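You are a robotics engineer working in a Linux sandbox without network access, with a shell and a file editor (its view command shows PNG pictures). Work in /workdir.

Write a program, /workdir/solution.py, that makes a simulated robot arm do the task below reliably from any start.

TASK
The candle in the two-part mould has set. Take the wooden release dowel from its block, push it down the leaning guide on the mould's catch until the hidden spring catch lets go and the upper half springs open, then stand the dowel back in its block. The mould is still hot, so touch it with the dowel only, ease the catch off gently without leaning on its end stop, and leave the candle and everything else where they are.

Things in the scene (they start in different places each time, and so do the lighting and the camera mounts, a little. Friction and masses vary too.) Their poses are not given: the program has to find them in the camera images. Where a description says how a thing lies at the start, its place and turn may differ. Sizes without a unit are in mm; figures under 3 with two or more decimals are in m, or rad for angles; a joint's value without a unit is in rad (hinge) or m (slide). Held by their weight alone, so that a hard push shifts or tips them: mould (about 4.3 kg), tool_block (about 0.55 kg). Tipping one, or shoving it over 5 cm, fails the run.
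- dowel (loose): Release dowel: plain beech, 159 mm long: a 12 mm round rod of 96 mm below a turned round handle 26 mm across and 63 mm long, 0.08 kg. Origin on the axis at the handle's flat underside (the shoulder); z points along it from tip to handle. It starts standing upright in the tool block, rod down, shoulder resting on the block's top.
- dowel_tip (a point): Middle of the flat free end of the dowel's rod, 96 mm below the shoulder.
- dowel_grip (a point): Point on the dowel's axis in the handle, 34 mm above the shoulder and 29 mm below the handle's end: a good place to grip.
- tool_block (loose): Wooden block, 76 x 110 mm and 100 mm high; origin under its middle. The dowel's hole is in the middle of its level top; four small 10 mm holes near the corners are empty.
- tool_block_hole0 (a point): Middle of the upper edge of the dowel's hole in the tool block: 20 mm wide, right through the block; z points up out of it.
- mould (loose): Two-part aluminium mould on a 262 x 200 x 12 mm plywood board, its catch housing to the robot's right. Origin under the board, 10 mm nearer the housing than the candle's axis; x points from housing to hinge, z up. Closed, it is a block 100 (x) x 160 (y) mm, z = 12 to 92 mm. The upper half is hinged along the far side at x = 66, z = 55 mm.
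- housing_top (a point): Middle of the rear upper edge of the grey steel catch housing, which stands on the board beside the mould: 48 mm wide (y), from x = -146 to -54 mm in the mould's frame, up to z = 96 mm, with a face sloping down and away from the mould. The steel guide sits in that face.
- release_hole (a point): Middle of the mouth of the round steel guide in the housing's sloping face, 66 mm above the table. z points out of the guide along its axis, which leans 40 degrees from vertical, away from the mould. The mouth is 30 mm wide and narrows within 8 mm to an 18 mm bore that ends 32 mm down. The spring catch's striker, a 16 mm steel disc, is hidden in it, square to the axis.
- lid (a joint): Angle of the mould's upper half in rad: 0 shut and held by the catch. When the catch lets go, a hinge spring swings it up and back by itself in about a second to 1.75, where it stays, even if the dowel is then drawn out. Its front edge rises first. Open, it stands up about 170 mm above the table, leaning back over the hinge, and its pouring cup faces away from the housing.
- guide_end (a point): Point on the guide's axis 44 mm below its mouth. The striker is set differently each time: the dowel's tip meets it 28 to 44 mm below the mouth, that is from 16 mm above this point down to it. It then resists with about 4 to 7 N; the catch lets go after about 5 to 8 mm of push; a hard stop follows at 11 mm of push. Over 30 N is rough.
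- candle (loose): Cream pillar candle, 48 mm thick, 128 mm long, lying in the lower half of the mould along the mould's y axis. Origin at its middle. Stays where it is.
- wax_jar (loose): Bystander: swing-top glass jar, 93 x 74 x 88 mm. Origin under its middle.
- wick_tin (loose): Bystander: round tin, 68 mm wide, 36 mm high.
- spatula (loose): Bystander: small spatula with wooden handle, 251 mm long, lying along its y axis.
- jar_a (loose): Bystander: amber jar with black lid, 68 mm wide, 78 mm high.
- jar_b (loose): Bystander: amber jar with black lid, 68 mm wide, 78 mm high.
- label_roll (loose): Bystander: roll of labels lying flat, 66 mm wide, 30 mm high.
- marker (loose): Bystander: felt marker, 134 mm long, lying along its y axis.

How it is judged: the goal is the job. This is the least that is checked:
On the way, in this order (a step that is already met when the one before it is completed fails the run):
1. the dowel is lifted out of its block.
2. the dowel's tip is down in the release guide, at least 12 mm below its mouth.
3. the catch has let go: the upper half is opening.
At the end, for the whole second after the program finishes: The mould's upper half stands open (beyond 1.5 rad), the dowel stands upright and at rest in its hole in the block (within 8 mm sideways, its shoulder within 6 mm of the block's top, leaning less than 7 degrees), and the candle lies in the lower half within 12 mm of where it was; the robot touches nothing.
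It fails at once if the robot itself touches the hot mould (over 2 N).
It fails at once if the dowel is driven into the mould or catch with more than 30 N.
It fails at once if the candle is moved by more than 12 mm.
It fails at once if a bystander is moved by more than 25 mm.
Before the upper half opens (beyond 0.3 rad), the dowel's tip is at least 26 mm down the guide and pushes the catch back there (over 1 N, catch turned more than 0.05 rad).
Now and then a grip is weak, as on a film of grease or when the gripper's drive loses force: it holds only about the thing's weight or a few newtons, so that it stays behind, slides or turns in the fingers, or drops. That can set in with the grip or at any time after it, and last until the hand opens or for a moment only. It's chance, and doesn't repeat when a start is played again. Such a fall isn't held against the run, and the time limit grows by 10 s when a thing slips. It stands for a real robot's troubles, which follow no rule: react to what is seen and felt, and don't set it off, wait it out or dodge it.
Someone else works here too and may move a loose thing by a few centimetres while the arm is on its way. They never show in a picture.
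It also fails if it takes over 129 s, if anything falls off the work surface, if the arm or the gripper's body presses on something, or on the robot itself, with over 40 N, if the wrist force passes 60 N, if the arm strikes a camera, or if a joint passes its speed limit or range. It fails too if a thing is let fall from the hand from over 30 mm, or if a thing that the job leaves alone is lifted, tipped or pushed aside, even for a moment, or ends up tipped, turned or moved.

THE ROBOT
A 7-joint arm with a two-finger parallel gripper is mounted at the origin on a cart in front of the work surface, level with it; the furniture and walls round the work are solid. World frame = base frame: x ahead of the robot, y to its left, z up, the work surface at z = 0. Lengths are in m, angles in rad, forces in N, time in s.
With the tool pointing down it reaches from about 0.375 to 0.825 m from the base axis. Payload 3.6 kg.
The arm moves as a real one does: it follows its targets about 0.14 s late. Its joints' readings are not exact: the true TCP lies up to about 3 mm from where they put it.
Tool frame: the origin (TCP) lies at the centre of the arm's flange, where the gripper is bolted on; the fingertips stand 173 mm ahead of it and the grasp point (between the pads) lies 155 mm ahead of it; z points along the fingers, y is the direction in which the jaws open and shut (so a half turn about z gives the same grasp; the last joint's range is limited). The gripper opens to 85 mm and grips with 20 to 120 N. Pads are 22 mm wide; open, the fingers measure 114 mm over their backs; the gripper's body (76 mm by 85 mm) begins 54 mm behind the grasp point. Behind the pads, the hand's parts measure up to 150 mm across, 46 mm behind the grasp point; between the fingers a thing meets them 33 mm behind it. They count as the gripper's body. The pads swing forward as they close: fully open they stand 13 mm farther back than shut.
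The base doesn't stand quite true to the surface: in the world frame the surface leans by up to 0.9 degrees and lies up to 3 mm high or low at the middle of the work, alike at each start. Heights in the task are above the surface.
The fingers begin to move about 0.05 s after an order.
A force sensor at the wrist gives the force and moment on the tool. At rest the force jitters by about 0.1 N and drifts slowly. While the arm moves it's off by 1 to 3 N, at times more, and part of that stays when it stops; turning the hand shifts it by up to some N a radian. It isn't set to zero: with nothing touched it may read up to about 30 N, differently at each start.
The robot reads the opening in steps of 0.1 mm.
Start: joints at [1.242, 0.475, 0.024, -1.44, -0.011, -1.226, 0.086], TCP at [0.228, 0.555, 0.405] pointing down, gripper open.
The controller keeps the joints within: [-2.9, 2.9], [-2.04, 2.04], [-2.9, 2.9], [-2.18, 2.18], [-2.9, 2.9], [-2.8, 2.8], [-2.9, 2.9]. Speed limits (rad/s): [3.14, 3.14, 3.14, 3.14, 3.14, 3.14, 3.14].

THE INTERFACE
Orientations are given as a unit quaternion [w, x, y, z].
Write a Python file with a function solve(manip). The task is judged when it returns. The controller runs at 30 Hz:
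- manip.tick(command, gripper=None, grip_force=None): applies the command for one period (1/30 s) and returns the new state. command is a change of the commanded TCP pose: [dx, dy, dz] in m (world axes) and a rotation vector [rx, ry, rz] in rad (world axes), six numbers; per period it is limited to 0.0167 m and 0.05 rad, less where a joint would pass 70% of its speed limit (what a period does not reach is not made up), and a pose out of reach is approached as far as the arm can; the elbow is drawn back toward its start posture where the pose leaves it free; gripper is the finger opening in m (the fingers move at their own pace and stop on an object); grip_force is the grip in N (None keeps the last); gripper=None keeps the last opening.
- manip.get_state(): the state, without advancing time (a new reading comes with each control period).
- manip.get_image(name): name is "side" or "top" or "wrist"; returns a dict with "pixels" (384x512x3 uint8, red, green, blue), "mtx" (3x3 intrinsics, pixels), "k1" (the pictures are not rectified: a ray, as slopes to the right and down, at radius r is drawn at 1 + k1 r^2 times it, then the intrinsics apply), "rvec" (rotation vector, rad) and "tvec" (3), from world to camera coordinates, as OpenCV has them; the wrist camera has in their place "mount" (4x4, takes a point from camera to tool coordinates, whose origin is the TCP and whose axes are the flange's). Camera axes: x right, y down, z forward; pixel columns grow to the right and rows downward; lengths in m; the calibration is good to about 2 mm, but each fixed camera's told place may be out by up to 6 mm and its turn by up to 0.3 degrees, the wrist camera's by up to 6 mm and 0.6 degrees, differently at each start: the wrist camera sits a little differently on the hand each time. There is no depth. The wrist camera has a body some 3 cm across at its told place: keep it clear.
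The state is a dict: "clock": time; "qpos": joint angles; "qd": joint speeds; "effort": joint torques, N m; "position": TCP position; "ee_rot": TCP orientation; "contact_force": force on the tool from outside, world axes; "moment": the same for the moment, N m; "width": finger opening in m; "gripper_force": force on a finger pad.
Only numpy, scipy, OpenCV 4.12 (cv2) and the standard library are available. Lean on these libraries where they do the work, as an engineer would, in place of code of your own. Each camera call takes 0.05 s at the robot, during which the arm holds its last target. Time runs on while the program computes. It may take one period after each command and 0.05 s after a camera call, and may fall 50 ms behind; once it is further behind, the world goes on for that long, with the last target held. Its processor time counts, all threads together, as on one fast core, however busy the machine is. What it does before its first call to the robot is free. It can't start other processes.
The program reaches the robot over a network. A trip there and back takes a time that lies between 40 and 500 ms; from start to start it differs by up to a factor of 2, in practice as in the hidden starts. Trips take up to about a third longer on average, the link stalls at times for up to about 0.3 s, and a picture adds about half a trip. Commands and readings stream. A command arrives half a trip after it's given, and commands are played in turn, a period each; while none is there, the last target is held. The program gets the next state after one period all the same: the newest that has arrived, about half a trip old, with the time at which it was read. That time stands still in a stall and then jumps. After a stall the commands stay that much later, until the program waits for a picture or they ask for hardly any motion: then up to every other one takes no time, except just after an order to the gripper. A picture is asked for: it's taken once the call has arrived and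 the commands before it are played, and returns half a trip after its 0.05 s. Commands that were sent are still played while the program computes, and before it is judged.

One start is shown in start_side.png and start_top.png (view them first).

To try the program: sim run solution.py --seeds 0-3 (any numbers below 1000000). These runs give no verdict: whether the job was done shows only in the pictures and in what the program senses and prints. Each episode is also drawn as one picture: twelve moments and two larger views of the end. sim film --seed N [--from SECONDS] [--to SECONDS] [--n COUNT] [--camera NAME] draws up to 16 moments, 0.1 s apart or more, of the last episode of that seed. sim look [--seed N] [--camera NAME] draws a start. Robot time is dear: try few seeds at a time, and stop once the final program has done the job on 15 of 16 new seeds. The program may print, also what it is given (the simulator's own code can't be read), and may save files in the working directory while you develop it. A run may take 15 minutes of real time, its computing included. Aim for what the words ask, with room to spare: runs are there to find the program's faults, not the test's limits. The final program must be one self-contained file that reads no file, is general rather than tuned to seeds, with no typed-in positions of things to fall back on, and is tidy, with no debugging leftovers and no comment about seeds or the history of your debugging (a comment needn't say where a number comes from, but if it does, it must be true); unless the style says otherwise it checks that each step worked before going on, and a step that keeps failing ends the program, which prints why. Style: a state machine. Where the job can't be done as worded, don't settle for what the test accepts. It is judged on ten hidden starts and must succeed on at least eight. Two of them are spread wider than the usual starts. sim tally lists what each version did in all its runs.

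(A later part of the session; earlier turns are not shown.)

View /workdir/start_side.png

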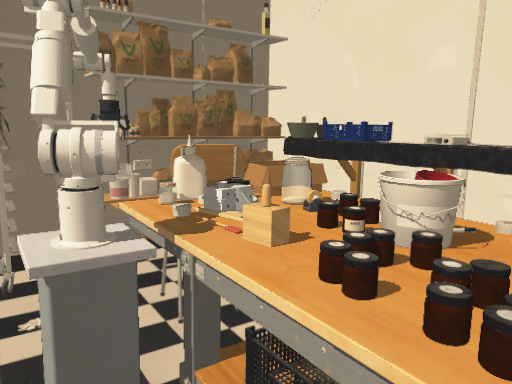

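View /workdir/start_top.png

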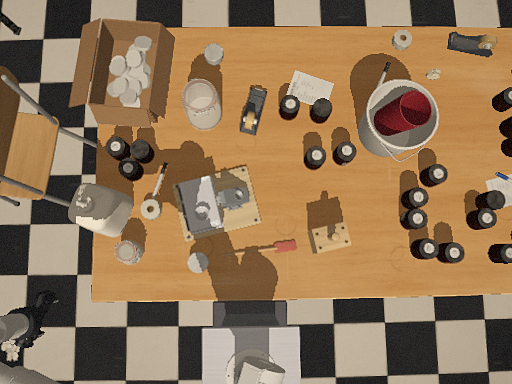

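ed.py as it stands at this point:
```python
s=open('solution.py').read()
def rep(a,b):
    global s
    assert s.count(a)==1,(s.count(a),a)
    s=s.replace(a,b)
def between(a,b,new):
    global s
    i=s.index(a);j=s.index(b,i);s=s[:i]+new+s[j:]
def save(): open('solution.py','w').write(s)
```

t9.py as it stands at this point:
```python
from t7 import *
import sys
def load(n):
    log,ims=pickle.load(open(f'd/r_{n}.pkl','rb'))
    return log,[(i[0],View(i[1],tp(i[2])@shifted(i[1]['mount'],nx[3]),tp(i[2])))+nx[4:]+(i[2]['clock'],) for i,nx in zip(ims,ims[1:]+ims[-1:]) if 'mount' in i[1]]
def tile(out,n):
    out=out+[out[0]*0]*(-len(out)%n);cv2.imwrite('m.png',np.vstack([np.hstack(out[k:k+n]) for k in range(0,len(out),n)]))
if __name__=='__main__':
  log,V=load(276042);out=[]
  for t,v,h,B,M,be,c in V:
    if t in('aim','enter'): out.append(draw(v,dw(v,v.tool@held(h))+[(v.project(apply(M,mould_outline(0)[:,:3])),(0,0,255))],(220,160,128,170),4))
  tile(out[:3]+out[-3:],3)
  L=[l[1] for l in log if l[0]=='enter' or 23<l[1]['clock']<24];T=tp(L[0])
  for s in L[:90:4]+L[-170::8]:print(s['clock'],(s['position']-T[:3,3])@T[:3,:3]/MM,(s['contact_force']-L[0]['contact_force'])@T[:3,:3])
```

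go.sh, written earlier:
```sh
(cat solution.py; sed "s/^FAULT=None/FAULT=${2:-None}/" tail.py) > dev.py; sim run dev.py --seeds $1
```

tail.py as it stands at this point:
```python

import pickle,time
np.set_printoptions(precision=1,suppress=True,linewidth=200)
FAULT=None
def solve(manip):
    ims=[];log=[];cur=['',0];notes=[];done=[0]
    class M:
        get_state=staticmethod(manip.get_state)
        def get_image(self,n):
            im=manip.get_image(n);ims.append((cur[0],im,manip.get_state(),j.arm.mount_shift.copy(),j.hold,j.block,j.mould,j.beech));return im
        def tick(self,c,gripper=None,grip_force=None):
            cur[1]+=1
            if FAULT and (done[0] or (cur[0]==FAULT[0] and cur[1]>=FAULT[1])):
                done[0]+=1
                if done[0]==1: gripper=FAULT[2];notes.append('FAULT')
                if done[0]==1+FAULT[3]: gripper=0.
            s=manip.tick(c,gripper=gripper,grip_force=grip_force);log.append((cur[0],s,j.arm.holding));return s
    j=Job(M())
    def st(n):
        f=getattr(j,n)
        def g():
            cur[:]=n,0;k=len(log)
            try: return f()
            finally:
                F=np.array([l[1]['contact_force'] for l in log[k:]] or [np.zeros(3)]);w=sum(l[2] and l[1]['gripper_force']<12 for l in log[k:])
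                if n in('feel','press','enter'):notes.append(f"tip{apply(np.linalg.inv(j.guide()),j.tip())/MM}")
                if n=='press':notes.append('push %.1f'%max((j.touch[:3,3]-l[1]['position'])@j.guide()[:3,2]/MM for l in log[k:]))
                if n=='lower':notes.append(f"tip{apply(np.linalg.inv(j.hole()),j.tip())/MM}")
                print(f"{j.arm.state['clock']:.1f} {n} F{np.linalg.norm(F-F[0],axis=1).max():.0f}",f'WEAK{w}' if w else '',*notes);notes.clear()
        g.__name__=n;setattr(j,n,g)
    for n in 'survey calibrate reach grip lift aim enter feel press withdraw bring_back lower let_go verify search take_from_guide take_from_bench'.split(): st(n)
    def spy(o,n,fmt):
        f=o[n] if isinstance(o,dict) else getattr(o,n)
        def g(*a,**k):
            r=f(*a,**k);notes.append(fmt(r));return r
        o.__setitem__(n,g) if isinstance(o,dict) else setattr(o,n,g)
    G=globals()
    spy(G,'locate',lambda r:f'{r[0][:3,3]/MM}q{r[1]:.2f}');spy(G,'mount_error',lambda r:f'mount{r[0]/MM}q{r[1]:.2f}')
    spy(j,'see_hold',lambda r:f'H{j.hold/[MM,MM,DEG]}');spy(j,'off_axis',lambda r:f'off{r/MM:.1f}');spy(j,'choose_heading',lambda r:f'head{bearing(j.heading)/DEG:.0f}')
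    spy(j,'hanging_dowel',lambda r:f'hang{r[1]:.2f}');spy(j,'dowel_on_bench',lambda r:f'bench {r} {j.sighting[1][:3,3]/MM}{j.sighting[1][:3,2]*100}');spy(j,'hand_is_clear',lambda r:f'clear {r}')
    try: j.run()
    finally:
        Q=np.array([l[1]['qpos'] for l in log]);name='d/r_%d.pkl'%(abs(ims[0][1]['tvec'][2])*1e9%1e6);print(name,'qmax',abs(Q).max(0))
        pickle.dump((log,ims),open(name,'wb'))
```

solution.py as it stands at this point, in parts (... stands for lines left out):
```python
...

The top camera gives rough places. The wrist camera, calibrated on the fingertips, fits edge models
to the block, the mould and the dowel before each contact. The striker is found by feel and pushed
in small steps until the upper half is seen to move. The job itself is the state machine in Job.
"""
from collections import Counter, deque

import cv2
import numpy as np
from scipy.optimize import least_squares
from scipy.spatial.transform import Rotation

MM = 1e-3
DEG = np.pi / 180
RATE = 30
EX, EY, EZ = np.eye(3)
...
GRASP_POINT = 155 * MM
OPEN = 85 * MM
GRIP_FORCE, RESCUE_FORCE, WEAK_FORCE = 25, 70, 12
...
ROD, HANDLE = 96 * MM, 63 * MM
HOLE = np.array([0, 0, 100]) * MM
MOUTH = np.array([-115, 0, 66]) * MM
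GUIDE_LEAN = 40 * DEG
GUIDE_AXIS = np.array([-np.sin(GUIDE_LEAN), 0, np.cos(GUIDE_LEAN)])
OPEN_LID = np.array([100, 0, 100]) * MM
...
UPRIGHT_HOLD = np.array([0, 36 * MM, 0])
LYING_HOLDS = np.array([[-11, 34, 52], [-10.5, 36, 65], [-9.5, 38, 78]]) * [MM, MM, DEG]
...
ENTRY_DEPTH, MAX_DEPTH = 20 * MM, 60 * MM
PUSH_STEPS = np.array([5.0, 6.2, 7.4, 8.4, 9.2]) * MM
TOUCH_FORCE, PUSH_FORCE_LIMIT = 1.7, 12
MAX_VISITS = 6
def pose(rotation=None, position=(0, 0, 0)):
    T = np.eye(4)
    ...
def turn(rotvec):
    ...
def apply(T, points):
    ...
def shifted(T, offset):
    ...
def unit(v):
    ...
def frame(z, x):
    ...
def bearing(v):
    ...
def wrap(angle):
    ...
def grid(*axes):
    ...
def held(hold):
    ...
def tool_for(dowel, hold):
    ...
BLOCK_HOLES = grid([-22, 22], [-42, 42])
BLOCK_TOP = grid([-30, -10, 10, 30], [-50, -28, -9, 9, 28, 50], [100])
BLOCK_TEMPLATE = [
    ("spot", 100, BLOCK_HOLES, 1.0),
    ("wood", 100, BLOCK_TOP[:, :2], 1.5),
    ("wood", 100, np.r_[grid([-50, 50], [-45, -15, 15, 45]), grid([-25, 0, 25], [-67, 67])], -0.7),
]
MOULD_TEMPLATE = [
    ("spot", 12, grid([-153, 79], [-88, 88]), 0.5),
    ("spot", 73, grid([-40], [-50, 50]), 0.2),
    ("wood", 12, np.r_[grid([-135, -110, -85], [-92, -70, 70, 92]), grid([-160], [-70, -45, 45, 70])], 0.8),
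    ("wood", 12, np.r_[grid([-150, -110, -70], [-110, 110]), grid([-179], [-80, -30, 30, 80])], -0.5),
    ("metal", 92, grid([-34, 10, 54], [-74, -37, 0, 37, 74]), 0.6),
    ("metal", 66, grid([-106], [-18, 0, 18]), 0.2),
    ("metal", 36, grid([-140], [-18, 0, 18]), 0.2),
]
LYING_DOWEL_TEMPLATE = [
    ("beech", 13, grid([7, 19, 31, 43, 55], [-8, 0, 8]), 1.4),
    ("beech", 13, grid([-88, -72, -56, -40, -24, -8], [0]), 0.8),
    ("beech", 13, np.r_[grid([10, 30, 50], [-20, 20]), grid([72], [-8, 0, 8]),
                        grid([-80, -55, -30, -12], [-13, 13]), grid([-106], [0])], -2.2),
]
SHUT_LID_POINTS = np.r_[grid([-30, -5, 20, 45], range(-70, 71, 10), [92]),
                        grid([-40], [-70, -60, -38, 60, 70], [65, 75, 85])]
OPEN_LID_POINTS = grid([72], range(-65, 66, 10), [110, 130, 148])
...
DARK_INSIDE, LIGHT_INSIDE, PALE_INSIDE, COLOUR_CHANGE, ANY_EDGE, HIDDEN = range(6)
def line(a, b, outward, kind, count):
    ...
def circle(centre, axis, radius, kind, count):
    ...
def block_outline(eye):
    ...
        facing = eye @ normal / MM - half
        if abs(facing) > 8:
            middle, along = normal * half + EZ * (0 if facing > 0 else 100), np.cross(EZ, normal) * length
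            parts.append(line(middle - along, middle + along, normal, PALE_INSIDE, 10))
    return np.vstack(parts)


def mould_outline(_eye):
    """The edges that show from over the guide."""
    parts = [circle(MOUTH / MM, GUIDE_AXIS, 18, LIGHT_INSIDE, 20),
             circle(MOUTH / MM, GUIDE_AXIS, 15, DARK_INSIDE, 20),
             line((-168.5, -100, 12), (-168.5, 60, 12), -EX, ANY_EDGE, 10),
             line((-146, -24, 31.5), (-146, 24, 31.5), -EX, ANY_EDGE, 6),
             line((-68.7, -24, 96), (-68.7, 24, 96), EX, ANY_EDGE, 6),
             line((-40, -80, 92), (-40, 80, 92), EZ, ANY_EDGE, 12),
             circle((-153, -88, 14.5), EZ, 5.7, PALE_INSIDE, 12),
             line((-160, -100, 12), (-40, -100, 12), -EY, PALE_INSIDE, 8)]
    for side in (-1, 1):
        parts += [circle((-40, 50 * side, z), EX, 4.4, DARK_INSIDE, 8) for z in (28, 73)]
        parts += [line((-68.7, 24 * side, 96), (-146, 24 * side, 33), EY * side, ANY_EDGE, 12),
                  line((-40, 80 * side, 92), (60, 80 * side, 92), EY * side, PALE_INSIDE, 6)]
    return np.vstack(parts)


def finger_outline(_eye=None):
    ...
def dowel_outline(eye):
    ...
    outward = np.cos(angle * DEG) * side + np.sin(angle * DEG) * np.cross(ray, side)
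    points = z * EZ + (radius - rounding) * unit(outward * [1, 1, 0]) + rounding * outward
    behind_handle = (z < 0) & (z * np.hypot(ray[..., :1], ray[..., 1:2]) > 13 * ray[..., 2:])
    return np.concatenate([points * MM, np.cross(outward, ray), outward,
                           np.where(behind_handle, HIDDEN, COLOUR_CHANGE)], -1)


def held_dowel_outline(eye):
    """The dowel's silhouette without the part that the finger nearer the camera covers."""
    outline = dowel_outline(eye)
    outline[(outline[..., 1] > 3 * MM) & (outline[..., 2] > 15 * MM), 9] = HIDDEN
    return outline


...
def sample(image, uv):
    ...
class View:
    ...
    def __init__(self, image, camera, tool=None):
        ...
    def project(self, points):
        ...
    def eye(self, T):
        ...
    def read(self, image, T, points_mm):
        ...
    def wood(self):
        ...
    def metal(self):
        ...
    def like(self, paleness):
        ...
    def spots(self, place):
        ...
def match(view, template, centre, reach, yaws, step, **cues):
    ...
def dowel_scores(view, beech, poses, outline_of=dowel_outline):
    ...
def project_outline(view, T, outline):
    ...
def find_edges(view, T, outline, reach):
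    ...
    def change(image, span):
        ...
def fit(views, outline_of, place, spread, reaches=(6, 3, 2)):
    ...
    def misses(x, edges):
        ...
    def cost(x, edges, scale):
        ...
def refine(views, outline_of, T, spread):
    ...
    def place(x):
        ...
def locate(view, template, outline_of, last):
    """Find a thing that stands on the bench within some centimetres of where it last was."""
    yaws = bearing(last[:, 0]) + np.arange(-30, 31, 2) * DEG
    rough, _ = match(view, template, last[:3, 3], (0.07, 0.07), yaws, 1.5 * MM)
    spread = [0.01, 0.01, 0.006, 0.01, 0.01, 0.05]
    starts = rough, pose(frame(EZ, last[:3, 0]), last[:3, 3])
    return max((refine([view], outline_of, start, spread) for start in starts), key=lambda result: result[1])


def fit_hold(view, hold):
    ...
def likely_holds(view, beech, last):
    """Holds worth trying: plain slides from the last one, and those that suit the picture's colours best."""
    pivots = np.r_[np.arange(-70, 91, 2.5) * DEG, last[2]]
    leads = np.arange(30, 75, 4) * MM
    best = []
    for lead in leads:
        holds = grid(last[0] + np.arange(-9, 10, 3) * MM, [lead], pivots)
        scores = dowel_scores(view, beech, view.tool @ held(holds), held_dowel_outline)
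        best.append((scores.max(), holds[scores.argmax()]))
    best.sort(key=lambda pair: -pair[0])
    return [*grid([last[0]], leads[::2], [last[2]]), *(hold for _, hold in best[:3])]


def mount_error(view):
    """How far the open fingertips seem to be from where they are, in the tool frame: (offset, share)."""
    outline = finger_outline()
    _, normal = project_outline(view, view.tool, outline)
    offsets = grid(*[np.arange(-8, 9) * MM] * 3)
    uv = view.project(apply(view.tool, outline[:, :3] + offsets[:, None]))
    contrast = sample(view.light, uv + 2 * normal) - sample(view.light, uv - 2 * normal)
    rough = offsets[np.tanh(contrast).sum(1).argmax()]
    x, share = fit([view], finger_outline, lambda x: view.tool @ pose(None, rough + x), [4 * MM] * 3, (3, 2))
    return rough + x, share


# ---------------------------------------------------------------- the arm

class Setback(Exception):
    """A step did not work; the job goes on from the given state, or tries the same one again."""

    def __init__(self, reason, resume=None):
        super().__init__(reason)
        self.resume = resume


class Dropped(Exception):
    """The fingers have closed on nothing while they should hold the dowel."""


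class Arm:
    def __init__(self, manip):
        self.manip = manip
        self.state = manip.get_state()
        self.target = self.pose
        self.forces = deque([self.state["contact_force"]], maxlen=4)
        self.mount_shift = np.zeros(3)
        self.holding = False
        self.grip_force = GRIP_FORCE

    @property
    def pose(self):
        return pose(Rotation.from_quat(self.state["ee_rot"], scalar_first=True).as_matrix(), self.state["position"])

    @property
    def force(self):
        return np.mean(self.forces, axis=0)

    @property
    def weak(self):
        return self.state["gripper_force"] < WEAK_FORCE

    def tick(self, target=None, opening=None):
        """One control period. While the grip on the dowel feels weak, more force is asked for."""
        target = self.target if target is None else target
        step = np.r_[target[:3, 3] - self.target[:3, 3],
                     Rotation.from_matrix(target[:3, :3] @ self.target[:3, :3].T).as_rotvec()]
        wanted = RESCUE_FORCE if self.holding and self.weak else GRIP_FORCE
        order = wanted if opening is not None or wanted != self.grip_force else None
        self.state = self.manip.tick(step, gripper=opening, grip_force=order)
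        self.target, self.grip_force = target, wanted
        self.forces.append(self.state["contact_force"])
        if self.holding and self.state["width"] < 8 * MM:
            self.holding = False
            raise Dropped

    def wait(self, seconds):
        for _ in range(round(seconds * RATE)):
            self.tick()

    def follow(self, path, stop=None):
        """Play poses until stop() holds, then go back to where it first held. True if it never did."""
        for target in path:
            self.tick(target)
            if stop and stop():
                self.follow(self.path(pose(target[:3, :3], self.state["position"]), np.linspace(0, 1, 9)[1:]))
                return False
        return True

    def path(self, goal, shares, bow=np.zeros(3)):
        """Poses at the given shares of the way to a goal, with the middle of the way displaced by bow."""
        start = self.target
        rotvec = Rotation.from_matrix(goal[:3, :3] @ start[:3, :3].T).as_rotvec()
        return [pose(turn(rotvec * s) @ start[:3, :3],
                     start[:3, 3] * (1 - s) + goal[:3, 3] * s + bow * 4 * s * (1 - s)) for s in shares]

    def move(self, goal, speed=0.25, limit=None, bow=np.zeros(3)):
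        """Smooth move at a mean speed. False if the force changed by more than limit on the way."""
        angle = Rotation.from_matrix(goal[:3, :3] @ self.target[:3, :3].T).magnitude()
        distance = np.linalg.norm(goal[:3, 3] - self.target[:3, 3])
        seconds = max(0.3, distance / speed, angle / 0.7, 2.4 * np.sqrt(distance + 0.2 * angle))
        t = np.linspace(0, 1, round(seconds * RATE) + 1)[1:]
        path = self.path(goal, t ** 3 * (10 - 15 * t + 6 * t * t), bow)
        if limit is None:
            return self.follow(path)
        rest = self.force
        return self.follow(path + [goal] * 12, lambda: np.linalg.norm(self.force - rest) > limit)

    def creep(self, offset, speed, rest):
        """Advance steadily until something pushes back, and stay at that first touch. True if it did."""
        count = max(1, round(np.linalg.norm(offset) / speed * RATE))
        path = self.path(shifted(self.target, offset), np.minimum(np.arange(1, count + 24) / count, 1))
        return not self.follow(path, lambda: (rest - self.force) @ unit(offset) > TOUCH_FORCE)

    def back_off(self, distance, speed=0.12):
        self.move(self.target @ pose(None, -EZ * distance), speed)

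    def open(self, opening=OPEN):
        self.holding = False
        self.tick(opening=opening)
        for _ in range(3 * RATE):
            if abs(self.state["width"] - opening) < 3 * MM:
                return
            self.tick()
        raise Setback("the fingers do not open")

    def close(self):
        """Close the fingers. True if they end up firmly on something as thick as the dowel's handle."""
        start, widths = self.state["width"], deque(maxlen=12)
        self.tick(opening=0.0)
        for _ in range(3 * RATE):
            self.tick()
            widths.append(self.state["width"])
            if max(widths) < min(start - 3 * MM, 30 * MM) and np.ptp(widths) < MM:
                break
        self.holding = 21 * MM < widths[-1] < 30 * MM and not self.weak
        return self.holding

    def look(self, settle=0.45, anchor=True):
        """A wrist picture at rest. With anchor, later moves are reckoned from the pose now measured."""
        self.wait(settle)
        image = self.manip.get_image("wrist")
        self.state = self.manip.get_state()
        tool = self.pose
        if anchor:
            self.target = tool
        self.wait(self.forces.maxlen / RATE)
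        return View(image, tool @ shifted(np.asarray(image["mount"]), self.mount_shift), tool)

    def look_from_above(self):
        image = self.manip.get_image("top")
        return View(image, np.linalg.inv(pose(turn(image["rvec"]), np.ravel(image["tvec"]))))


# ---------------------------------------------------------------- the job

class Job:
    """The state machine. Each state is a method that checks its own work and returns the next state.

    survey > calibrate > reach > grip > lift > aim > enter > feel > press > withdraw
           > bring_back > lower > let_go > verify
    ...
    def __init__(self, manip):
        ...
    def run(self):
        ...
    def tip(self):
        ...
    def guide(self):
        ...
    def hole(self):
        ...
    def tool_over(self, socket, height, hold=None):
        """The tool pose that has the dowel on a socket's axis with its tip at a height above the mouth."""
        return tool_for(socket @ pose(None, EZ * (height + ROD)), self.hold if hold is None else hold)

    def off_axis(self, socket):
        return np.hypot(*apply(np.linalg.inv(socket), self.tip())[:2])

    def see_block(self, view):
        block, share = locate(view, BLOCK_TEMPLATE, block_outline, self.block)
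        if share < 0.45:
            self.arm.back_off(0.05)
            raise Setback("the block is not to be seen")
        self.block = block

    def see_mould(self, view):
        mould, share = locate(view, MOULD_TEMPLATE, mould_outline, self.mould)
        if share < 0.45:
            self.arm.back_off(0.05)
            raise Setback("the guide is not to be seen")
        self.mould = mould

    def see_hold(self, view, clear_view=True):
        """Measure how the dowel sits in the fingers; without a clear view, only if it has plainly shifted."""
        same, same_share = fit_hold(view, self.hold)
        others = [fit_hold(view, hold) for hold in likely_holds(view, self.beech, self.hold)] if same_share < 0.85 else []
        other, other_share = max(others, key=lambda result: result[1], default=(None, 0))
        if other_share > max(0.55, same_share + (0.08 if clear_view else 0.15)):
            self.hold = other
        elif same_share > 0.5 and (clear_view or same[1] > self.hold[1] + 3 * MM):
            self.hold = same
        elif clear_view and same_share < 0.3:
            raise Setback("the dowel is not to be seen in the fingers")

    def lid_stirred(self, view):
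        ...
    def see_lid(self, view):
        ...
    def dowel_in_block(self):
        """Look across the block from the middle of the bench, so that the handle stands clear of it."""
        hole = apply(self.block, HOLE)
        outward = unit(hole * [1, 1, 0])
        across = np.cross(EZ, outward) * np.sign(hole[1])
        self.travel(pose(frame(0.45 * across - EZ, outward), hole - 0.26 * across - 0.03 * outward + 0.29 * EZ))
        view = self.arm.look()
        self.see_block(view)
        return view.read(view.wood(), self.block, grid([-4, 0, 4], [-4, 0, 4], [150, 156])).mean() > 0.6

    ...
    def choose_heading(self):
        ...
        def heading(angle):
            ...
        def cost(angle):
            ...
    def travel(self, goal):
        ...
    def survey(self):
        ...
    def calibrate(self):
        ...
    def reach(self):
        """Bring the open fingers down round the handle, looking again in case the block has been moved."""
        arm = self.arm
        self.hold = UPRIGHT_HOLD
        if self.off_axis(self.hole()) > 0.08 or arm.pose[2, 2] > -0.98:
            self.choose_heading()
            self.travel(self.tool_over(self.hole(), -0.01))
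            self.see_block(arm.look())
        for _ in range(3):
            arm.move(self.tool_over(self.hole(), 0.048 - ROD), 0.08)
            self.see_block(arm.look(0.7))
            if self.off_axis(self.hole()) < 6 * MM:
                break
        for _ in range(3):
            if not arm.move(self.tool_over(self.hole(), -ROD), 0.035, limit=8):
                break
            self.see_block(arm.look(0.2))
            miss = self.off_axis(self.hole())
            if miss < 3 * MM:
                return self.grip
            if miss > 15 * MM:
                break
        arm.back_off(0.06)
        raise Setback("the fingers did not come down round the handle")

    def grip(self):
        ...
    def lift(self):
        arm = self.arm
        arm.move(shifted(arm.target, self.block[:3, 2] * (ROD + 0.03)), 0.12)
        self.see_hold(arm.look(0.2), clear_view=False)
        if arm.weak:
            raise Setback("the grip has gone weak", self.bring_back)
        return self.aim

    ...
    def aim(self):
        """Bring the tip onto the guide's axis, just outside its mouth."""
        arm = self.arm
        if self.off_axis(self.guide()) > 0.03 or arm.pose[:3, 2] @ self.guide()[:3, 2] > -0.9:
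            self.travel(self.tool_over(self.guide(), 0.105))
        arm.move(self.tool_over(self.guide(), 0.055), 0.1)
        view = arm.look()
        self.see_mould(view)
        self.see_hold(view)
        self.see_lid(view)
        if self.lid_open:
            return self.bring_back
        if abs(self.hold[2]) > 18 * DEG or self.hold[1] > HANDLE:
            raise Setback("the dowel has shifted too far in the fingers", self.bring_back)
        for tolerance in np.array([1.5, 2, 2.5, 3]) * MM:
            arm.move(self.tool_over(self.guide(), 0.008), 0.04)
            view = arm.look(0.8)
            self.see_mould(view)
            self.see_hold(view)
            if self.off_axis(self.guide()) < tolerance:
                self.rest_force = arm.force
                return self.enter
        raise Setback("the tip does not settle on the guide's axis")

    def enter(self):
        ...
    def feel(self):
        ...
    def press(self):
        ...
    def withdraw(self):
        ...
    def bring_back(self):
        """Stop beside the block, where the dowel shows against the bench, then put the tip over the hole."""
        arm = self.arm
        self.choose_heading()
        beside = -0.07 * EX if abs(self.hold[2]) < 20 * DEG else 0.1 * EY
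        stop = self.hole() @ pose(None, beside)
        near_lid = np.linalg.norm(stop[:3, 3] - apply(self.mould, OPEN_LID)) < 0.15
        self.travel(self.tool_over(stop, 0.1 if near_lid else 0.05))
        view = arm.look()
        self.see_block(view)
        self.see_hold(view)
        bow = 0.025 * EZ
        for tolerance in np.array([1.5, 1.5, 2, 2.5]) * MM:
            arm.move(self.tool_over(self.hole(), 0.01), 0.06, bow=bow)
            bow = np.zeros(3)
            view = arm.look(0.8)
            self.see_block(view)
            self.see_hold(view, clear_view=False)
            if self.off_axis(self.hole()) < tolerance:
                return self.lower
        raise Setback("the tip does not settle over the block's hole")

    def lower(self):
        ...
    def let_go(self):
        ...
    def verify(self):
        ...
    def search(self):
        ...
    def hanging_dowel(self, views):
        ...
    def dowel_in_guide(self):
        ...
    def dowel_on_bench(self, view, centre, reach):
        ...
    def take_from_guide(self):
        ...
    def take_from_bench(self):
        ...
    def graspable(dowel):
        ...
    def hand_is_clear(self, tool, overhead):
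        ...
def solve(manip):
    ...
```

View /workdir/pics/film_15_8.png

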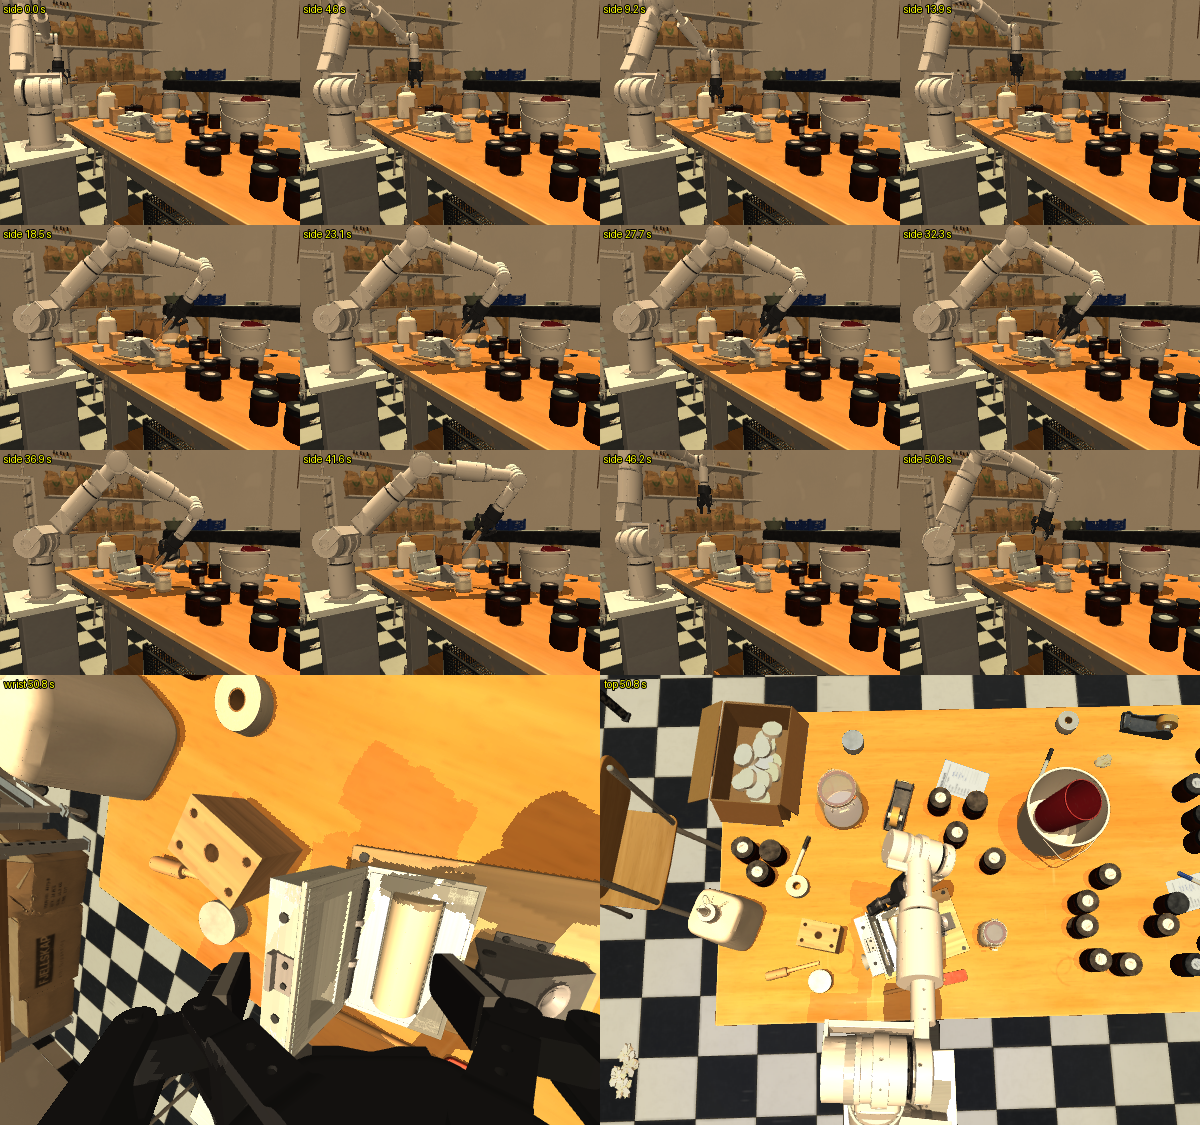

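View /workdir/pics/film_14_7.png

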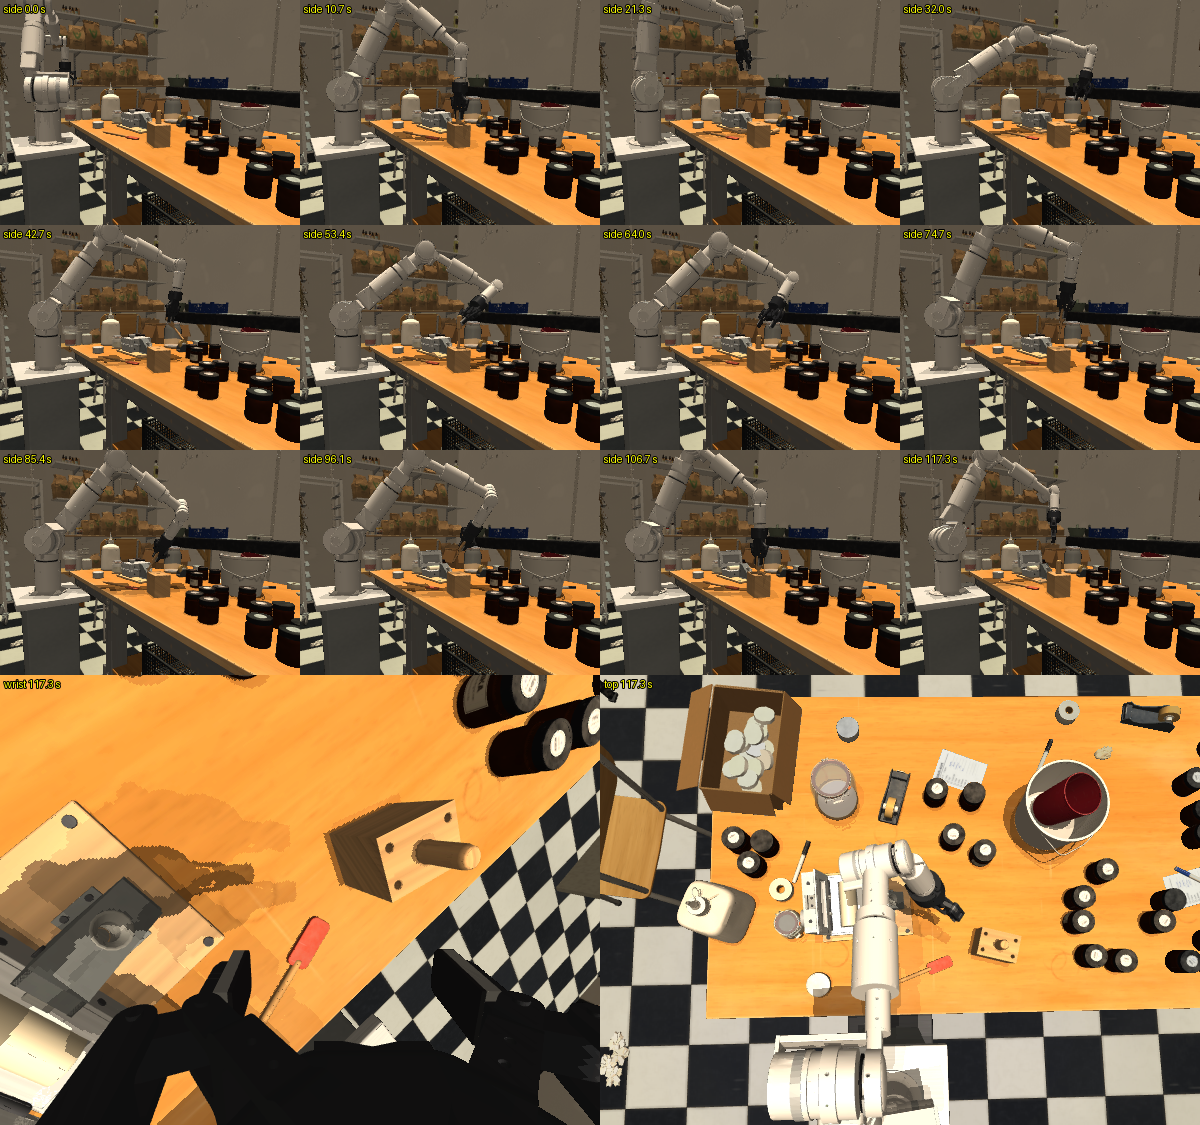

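```bash
cd /workdir; python3 - <<'E'
from ed import *
rep('''def held_dowel_outline''','''def handle_outline(eye):
    outline = dowel_outline(eye)
    return outline[outline[:, 2] > 10 * MM]


def held_dowel_outline''')
rep('''def mould_outline''','''def hole_outline(_eye):
    return circle(HOLE / MM, EZ, 10, DARK_INSIDE, 20)


def mould_outline''')
rep('''def mount_error''','''def handle_stands(view, block):
    """Whether the handle's silhouette shows upright on the block, and better than the empty hole's rim does."""
    shoulder, handle_share = refine([view], handle_outline, block @ pose(None, HOLE), [2 * MM, 2 * MM, MM] + [0.02] * 3)
    _, hole_share = refine([view], hole_outline, block, [0.5 * MM] * 3 + [1e-6] * 3)
    wooden = view.read(view.wood(), shoulder, grid([-4, 0, 4], [-4, 0, 4], [35, 45, 55])).mean()
    return wooden > 0.6 and handle_share > max(0.5, hole_share)


def mount_error''')
rep("return view.read(view.wood(), self.block, grid([-4, 0, 4], [-4, 0, 4], [150, 156])).mean() > 0.6","return handle_stands(view, self.block)")
between("    def see_block","    def see_hold",'''    def see_block(self, view):
        self.block = self.relocate("block", view, BLOCK_TEMPLATE, block_outline, self.block)

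    def see_mould(self, view):
        self.mould = self.relocate("mould", view, MOULD_TEMPLATE, mould_outline, self.mould)

    def relocate(self, name, view, template, outline_of, last):
        """A thing's pose in a view or, failing that, in a new one from farther back."""
        found, share = locate(view, template, outline_of, last)
        if share < 0.5:
            self.arm.back_off(0.06)
            found, share = locate(self.arm.look(), template, outline_of, last)
        if share < 0.45:
            raise Setback(f"the {name} is not to be seen")
        return found

''')
rep('''            miss = self.off_axis(self.hole())
            if miss < 3 * MM:
                return self.grip
            if miss > 15 * MM:
                break
''','''            if np.linalg.norm(self.tip() - apply(self.hole(), -ROD * EZ)) > 15 * MM:
                break
            if self.off_axis(self.hole()) < 3 * MM:
                return self.grip
''')
rep('"the grip has gone weak", self.bring_back','"the grip has gone weak", self.centre')
rep("Stop beside the block, where the dowel shows against the bench, then put the tip over the hole.","Stop beside the block, where the dowel shows against the bench, then go on over the hole.")
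between("        bow = 0.025 * EZ\n","            view = arm.look(0.8)\n            self.see_block",'''        arm.move(self.tool_over(self.hole(), 0.025), 0.08, bow=0.02 * EZ)
        return self.centre

    def centre(self):
        """Bring the tip onto the axis of the block's hole, just above it."""
        arm = self.arm
        for tolerance in np.array([1.5, 1.5, 2, 2.5]) * MM:
            arm.move(self.tool_over(self.hole(), 0.01), 0.04)
''')
rep("> bring_back > lower","> bring_back > centre > lower")
rep('''        others = [fit_hold(view, hold) for hold in likely_holds(view, self.beech, self.hold)] if same_share < 0.85 else []
        other, other_share = max(others, key=lambda result: result[1], default=(None, 0))
''','''        starts = likely_holds(view, self.beech, self.hold) if same_share < 0.85 else []
        other, other_share = max((fit_hold(view, start) for start in starts), key=itemgetter(1), default=(None, 0))
''')
rep("key=lambda result: result[1])","key=itemgetter(1))")
rep("best.sort(key=lambda pair: -pair[0])","best.sort(key=itemgetter(0), reverse=True)")
rep("deque\n\nimport cv2","deque\nfrom operator import itemgetter\n\nimport cv2")
save()
t=open('tail.py').read().replace('bring_back lower','bring_back centre lower')
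t=t.replace("            try: return f()","""            if FAULT and FAULT[0]=='shift':
                if n in('reach','bring_back') and n not in done: j.block=shifted(j.block,[.035,.025,0])@pose(turn(EZ*.2));done.append(n)
                if n=='aim' and n not in done: j.mould=shifted(j.mould,[.03,.025,0])@pose(turn(EZ*.1));done.append(n)
            try: return f()""")
open('tail.py','w').write(t)
E
cat > t11.py <<'E'
from t9 import *
for f in glob.glob('d/r_*'):
  log,V=load(f[4:-4]);t,v,h,B,M,be,c=V[-1]
  if t in('verify','search'):
    B,q=locate(v,BLOCK_TEMPLATE,block_outline,B)
    print(f,t,handle_stands(v,B),refine([v], handle_outline, B @ pose(None, HOLE), [2 * MM, 2 * MM, MM] + [0.02] * 3)[1],refine([v], hole_outline, B, [0.5 * MM] * 3 + [1e-6] * 3)[1])
E
python3 t11.py; sh go.sh 8 "('bring_back',75,.04,15)"; sh go.sh 9 "('shift',0,0,0)"
```

```text
d/r_614016.pkl search False 0.5238095238095238 1.0
d/r_800849.pkl verify True 1.0 0.3
d/r_197083.pkl verify True 1.0 0.2
d/r_406435.pkl verify True 0.9523809523809523 0.4
d/r_276042.pkl verify True 0.9523809523809523 0.3
d/r_597327.pkl verify True 1.0 0.15
seed 8: ran (91.9 s, 0.61 s of it while the program computed)
  peaks (forces smoothed over 0.04 s; joint_speed as a share of its limit): {'wrist_N': 5.89, 'joint_speed': 0.48}
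  printed:
    0.0 survey F0 
    4.0 calibrate F10  head4 mount[-1.6 -1.2 -2.9]q1.00 [481.1 212.8  -2.5]q1.00
    9.0 reach F2  off1.9 [482.3 213.6  -2.1]q0.98 off1.8 [481.6 213.3  -3.6]q0.90 off0.4
    10.2 grip F1 
    12.4 lift F4  H[ 0. 36.  0.]
    22.0 aim F4  off317.1 [477.  -26.5   1.2]q0.93 H[-0.6 36.9  0.2] [476.4 -28.2   0.7]q0.94 H[-0.8 36.9  0.3] off2.4 [476.7 -27.9   0.9]q0.96 H[-0.9 37.1  0.4] off0.2
    27.2 enter F1  tip[  0.1   0.1 -20.2]
    32.0 feel F3  tip[ -0.   -0.4 -36.5]
    38.7 press F4  tip[ -0.1   0.6 -34.9] push 5.9
    40.8 withdraw F1 
    44.5 bring_back F4 WEAK23 head4 FAULT
    bring_back: the dowel slipped out of the fingers
    51.9 search F4  [482.  212.7  -4.9]q0.91 bench True [390.7 312.2  12.8][-27.7  95.8   6.9]
    68.0 take_from_bench F8  bench True [386.5 315.4  10.6][-25.9  96.4   6. ] bench True [384.3 317.   13.5][-23.1  97.    7.9] clear False clear False clear True
    73.8 bring_back F6  head-36 [422.  273.2  -3.9]q0.08 [413.8 266.4  -5.8]q0.10
    bring_back: the block is not to be seen
    77.9 bring_back F2  head-36 [424.9 273.7  -2.7]q0.10 [413.4 267.9  -7.1]q0.14
    bring_back: the block is not to be seen
    82.0 bring_back F3  head-36 [425.5 274.5  -3.1]q0.10 [417.1 264.7  -3.6]q0.15
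    bring_back: the block is not to be seen
    86.0 bring_back F3  head-36 [423.7 274.7  -4.4]q0.09 [412.6 269.5  -6.2]q0.12
    bring_back: the block is not to be seen
    90.2 bring_back F2  head-36 [424.  274.9  -4.7]q0.10 [411.4 267.5  -3.7]q0.24
    bring_back: the block is not to be seen
    Giving up in 'bring_back': the block is not to be seen.
    d/r_614016.pkl qmax [1.2 1.1 0.8 1.8 0.7 2.2 2.4]
seed 8 drawn, picture: /workdir/pics/film_16_8.png
1 run
seed 9: ran (67.05 s, 1.11 s of it while the program computed)
  peaks (forces smoothed over 0.04 s; joint_speed as a share of its limit): {'wrist_N': 10.3, 'joint_speed': 0.7}
  printed:
    0.0 survey F0 
    5.1 calibrate F5  head5 mount[-0.2  3.2 -2.4]q1.00 [ 418.  -202.1    3.7]q1.00
    12.2 reach F2  off36.5 [ 419.1 -202.9    3.9]q0.94 off42.3 [ 418.8 -202.4    3.6]q0.97 off0.5 [ 418.2 -202.6    3.2]q0.91 off0.4
    13.6 grip F1 
    15.7 lift F5  H[ 0. 36.  0.]
    25.0 aim F5  off319.7 [636.4  48.6  -0.3]q0.79 H[-0.7 35.2  0.7] [635.9  46.9  -0.4]q0.94 H[-1.  35.3  0.7] off1.9 [635.8  47.   -0.5]q0.93 H[-0.9 35.2  0.7] off0.4
    30.4 enter F1  tip[ -0.   -0.1 -20. ]
    33.9 feel F4  tip[  0.   -0.5 -31. ]
    40.6 press F4  tip[  0.1   0.4 -29.1] push 5.8
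    42.6 withdraw F1 
    46.2 bring_back F3  head-1 [ 419.7 -201.1    4.8]q0.99 H[-0.7 35.   0.6]
    50.4 centre F2  [ 419.4 -202.4    3.7]q0.93 H[-0.7 35.   0.6] off1.8 [ 419.1 -202.4    3.5]q0.93 H[-0.7 35.   0.6] off0.9
    60.5 lower F8  H[-0.7 35.   0.6] tip[  0.3  -0.1 -95. ]
    62.1 let_go F8 
    65.3 verify F3  [ 420.7 -202.3    3.1]q0.98
    Done: the mould is open and the dowel stands in its block.
    d/r_484893.pkl qmax [1.2 1.2 0.6 1.9 0.3 2.2 0.8]
seed 9 drawn, picture: /workdir/pics/film_17_9.png
1 run
```

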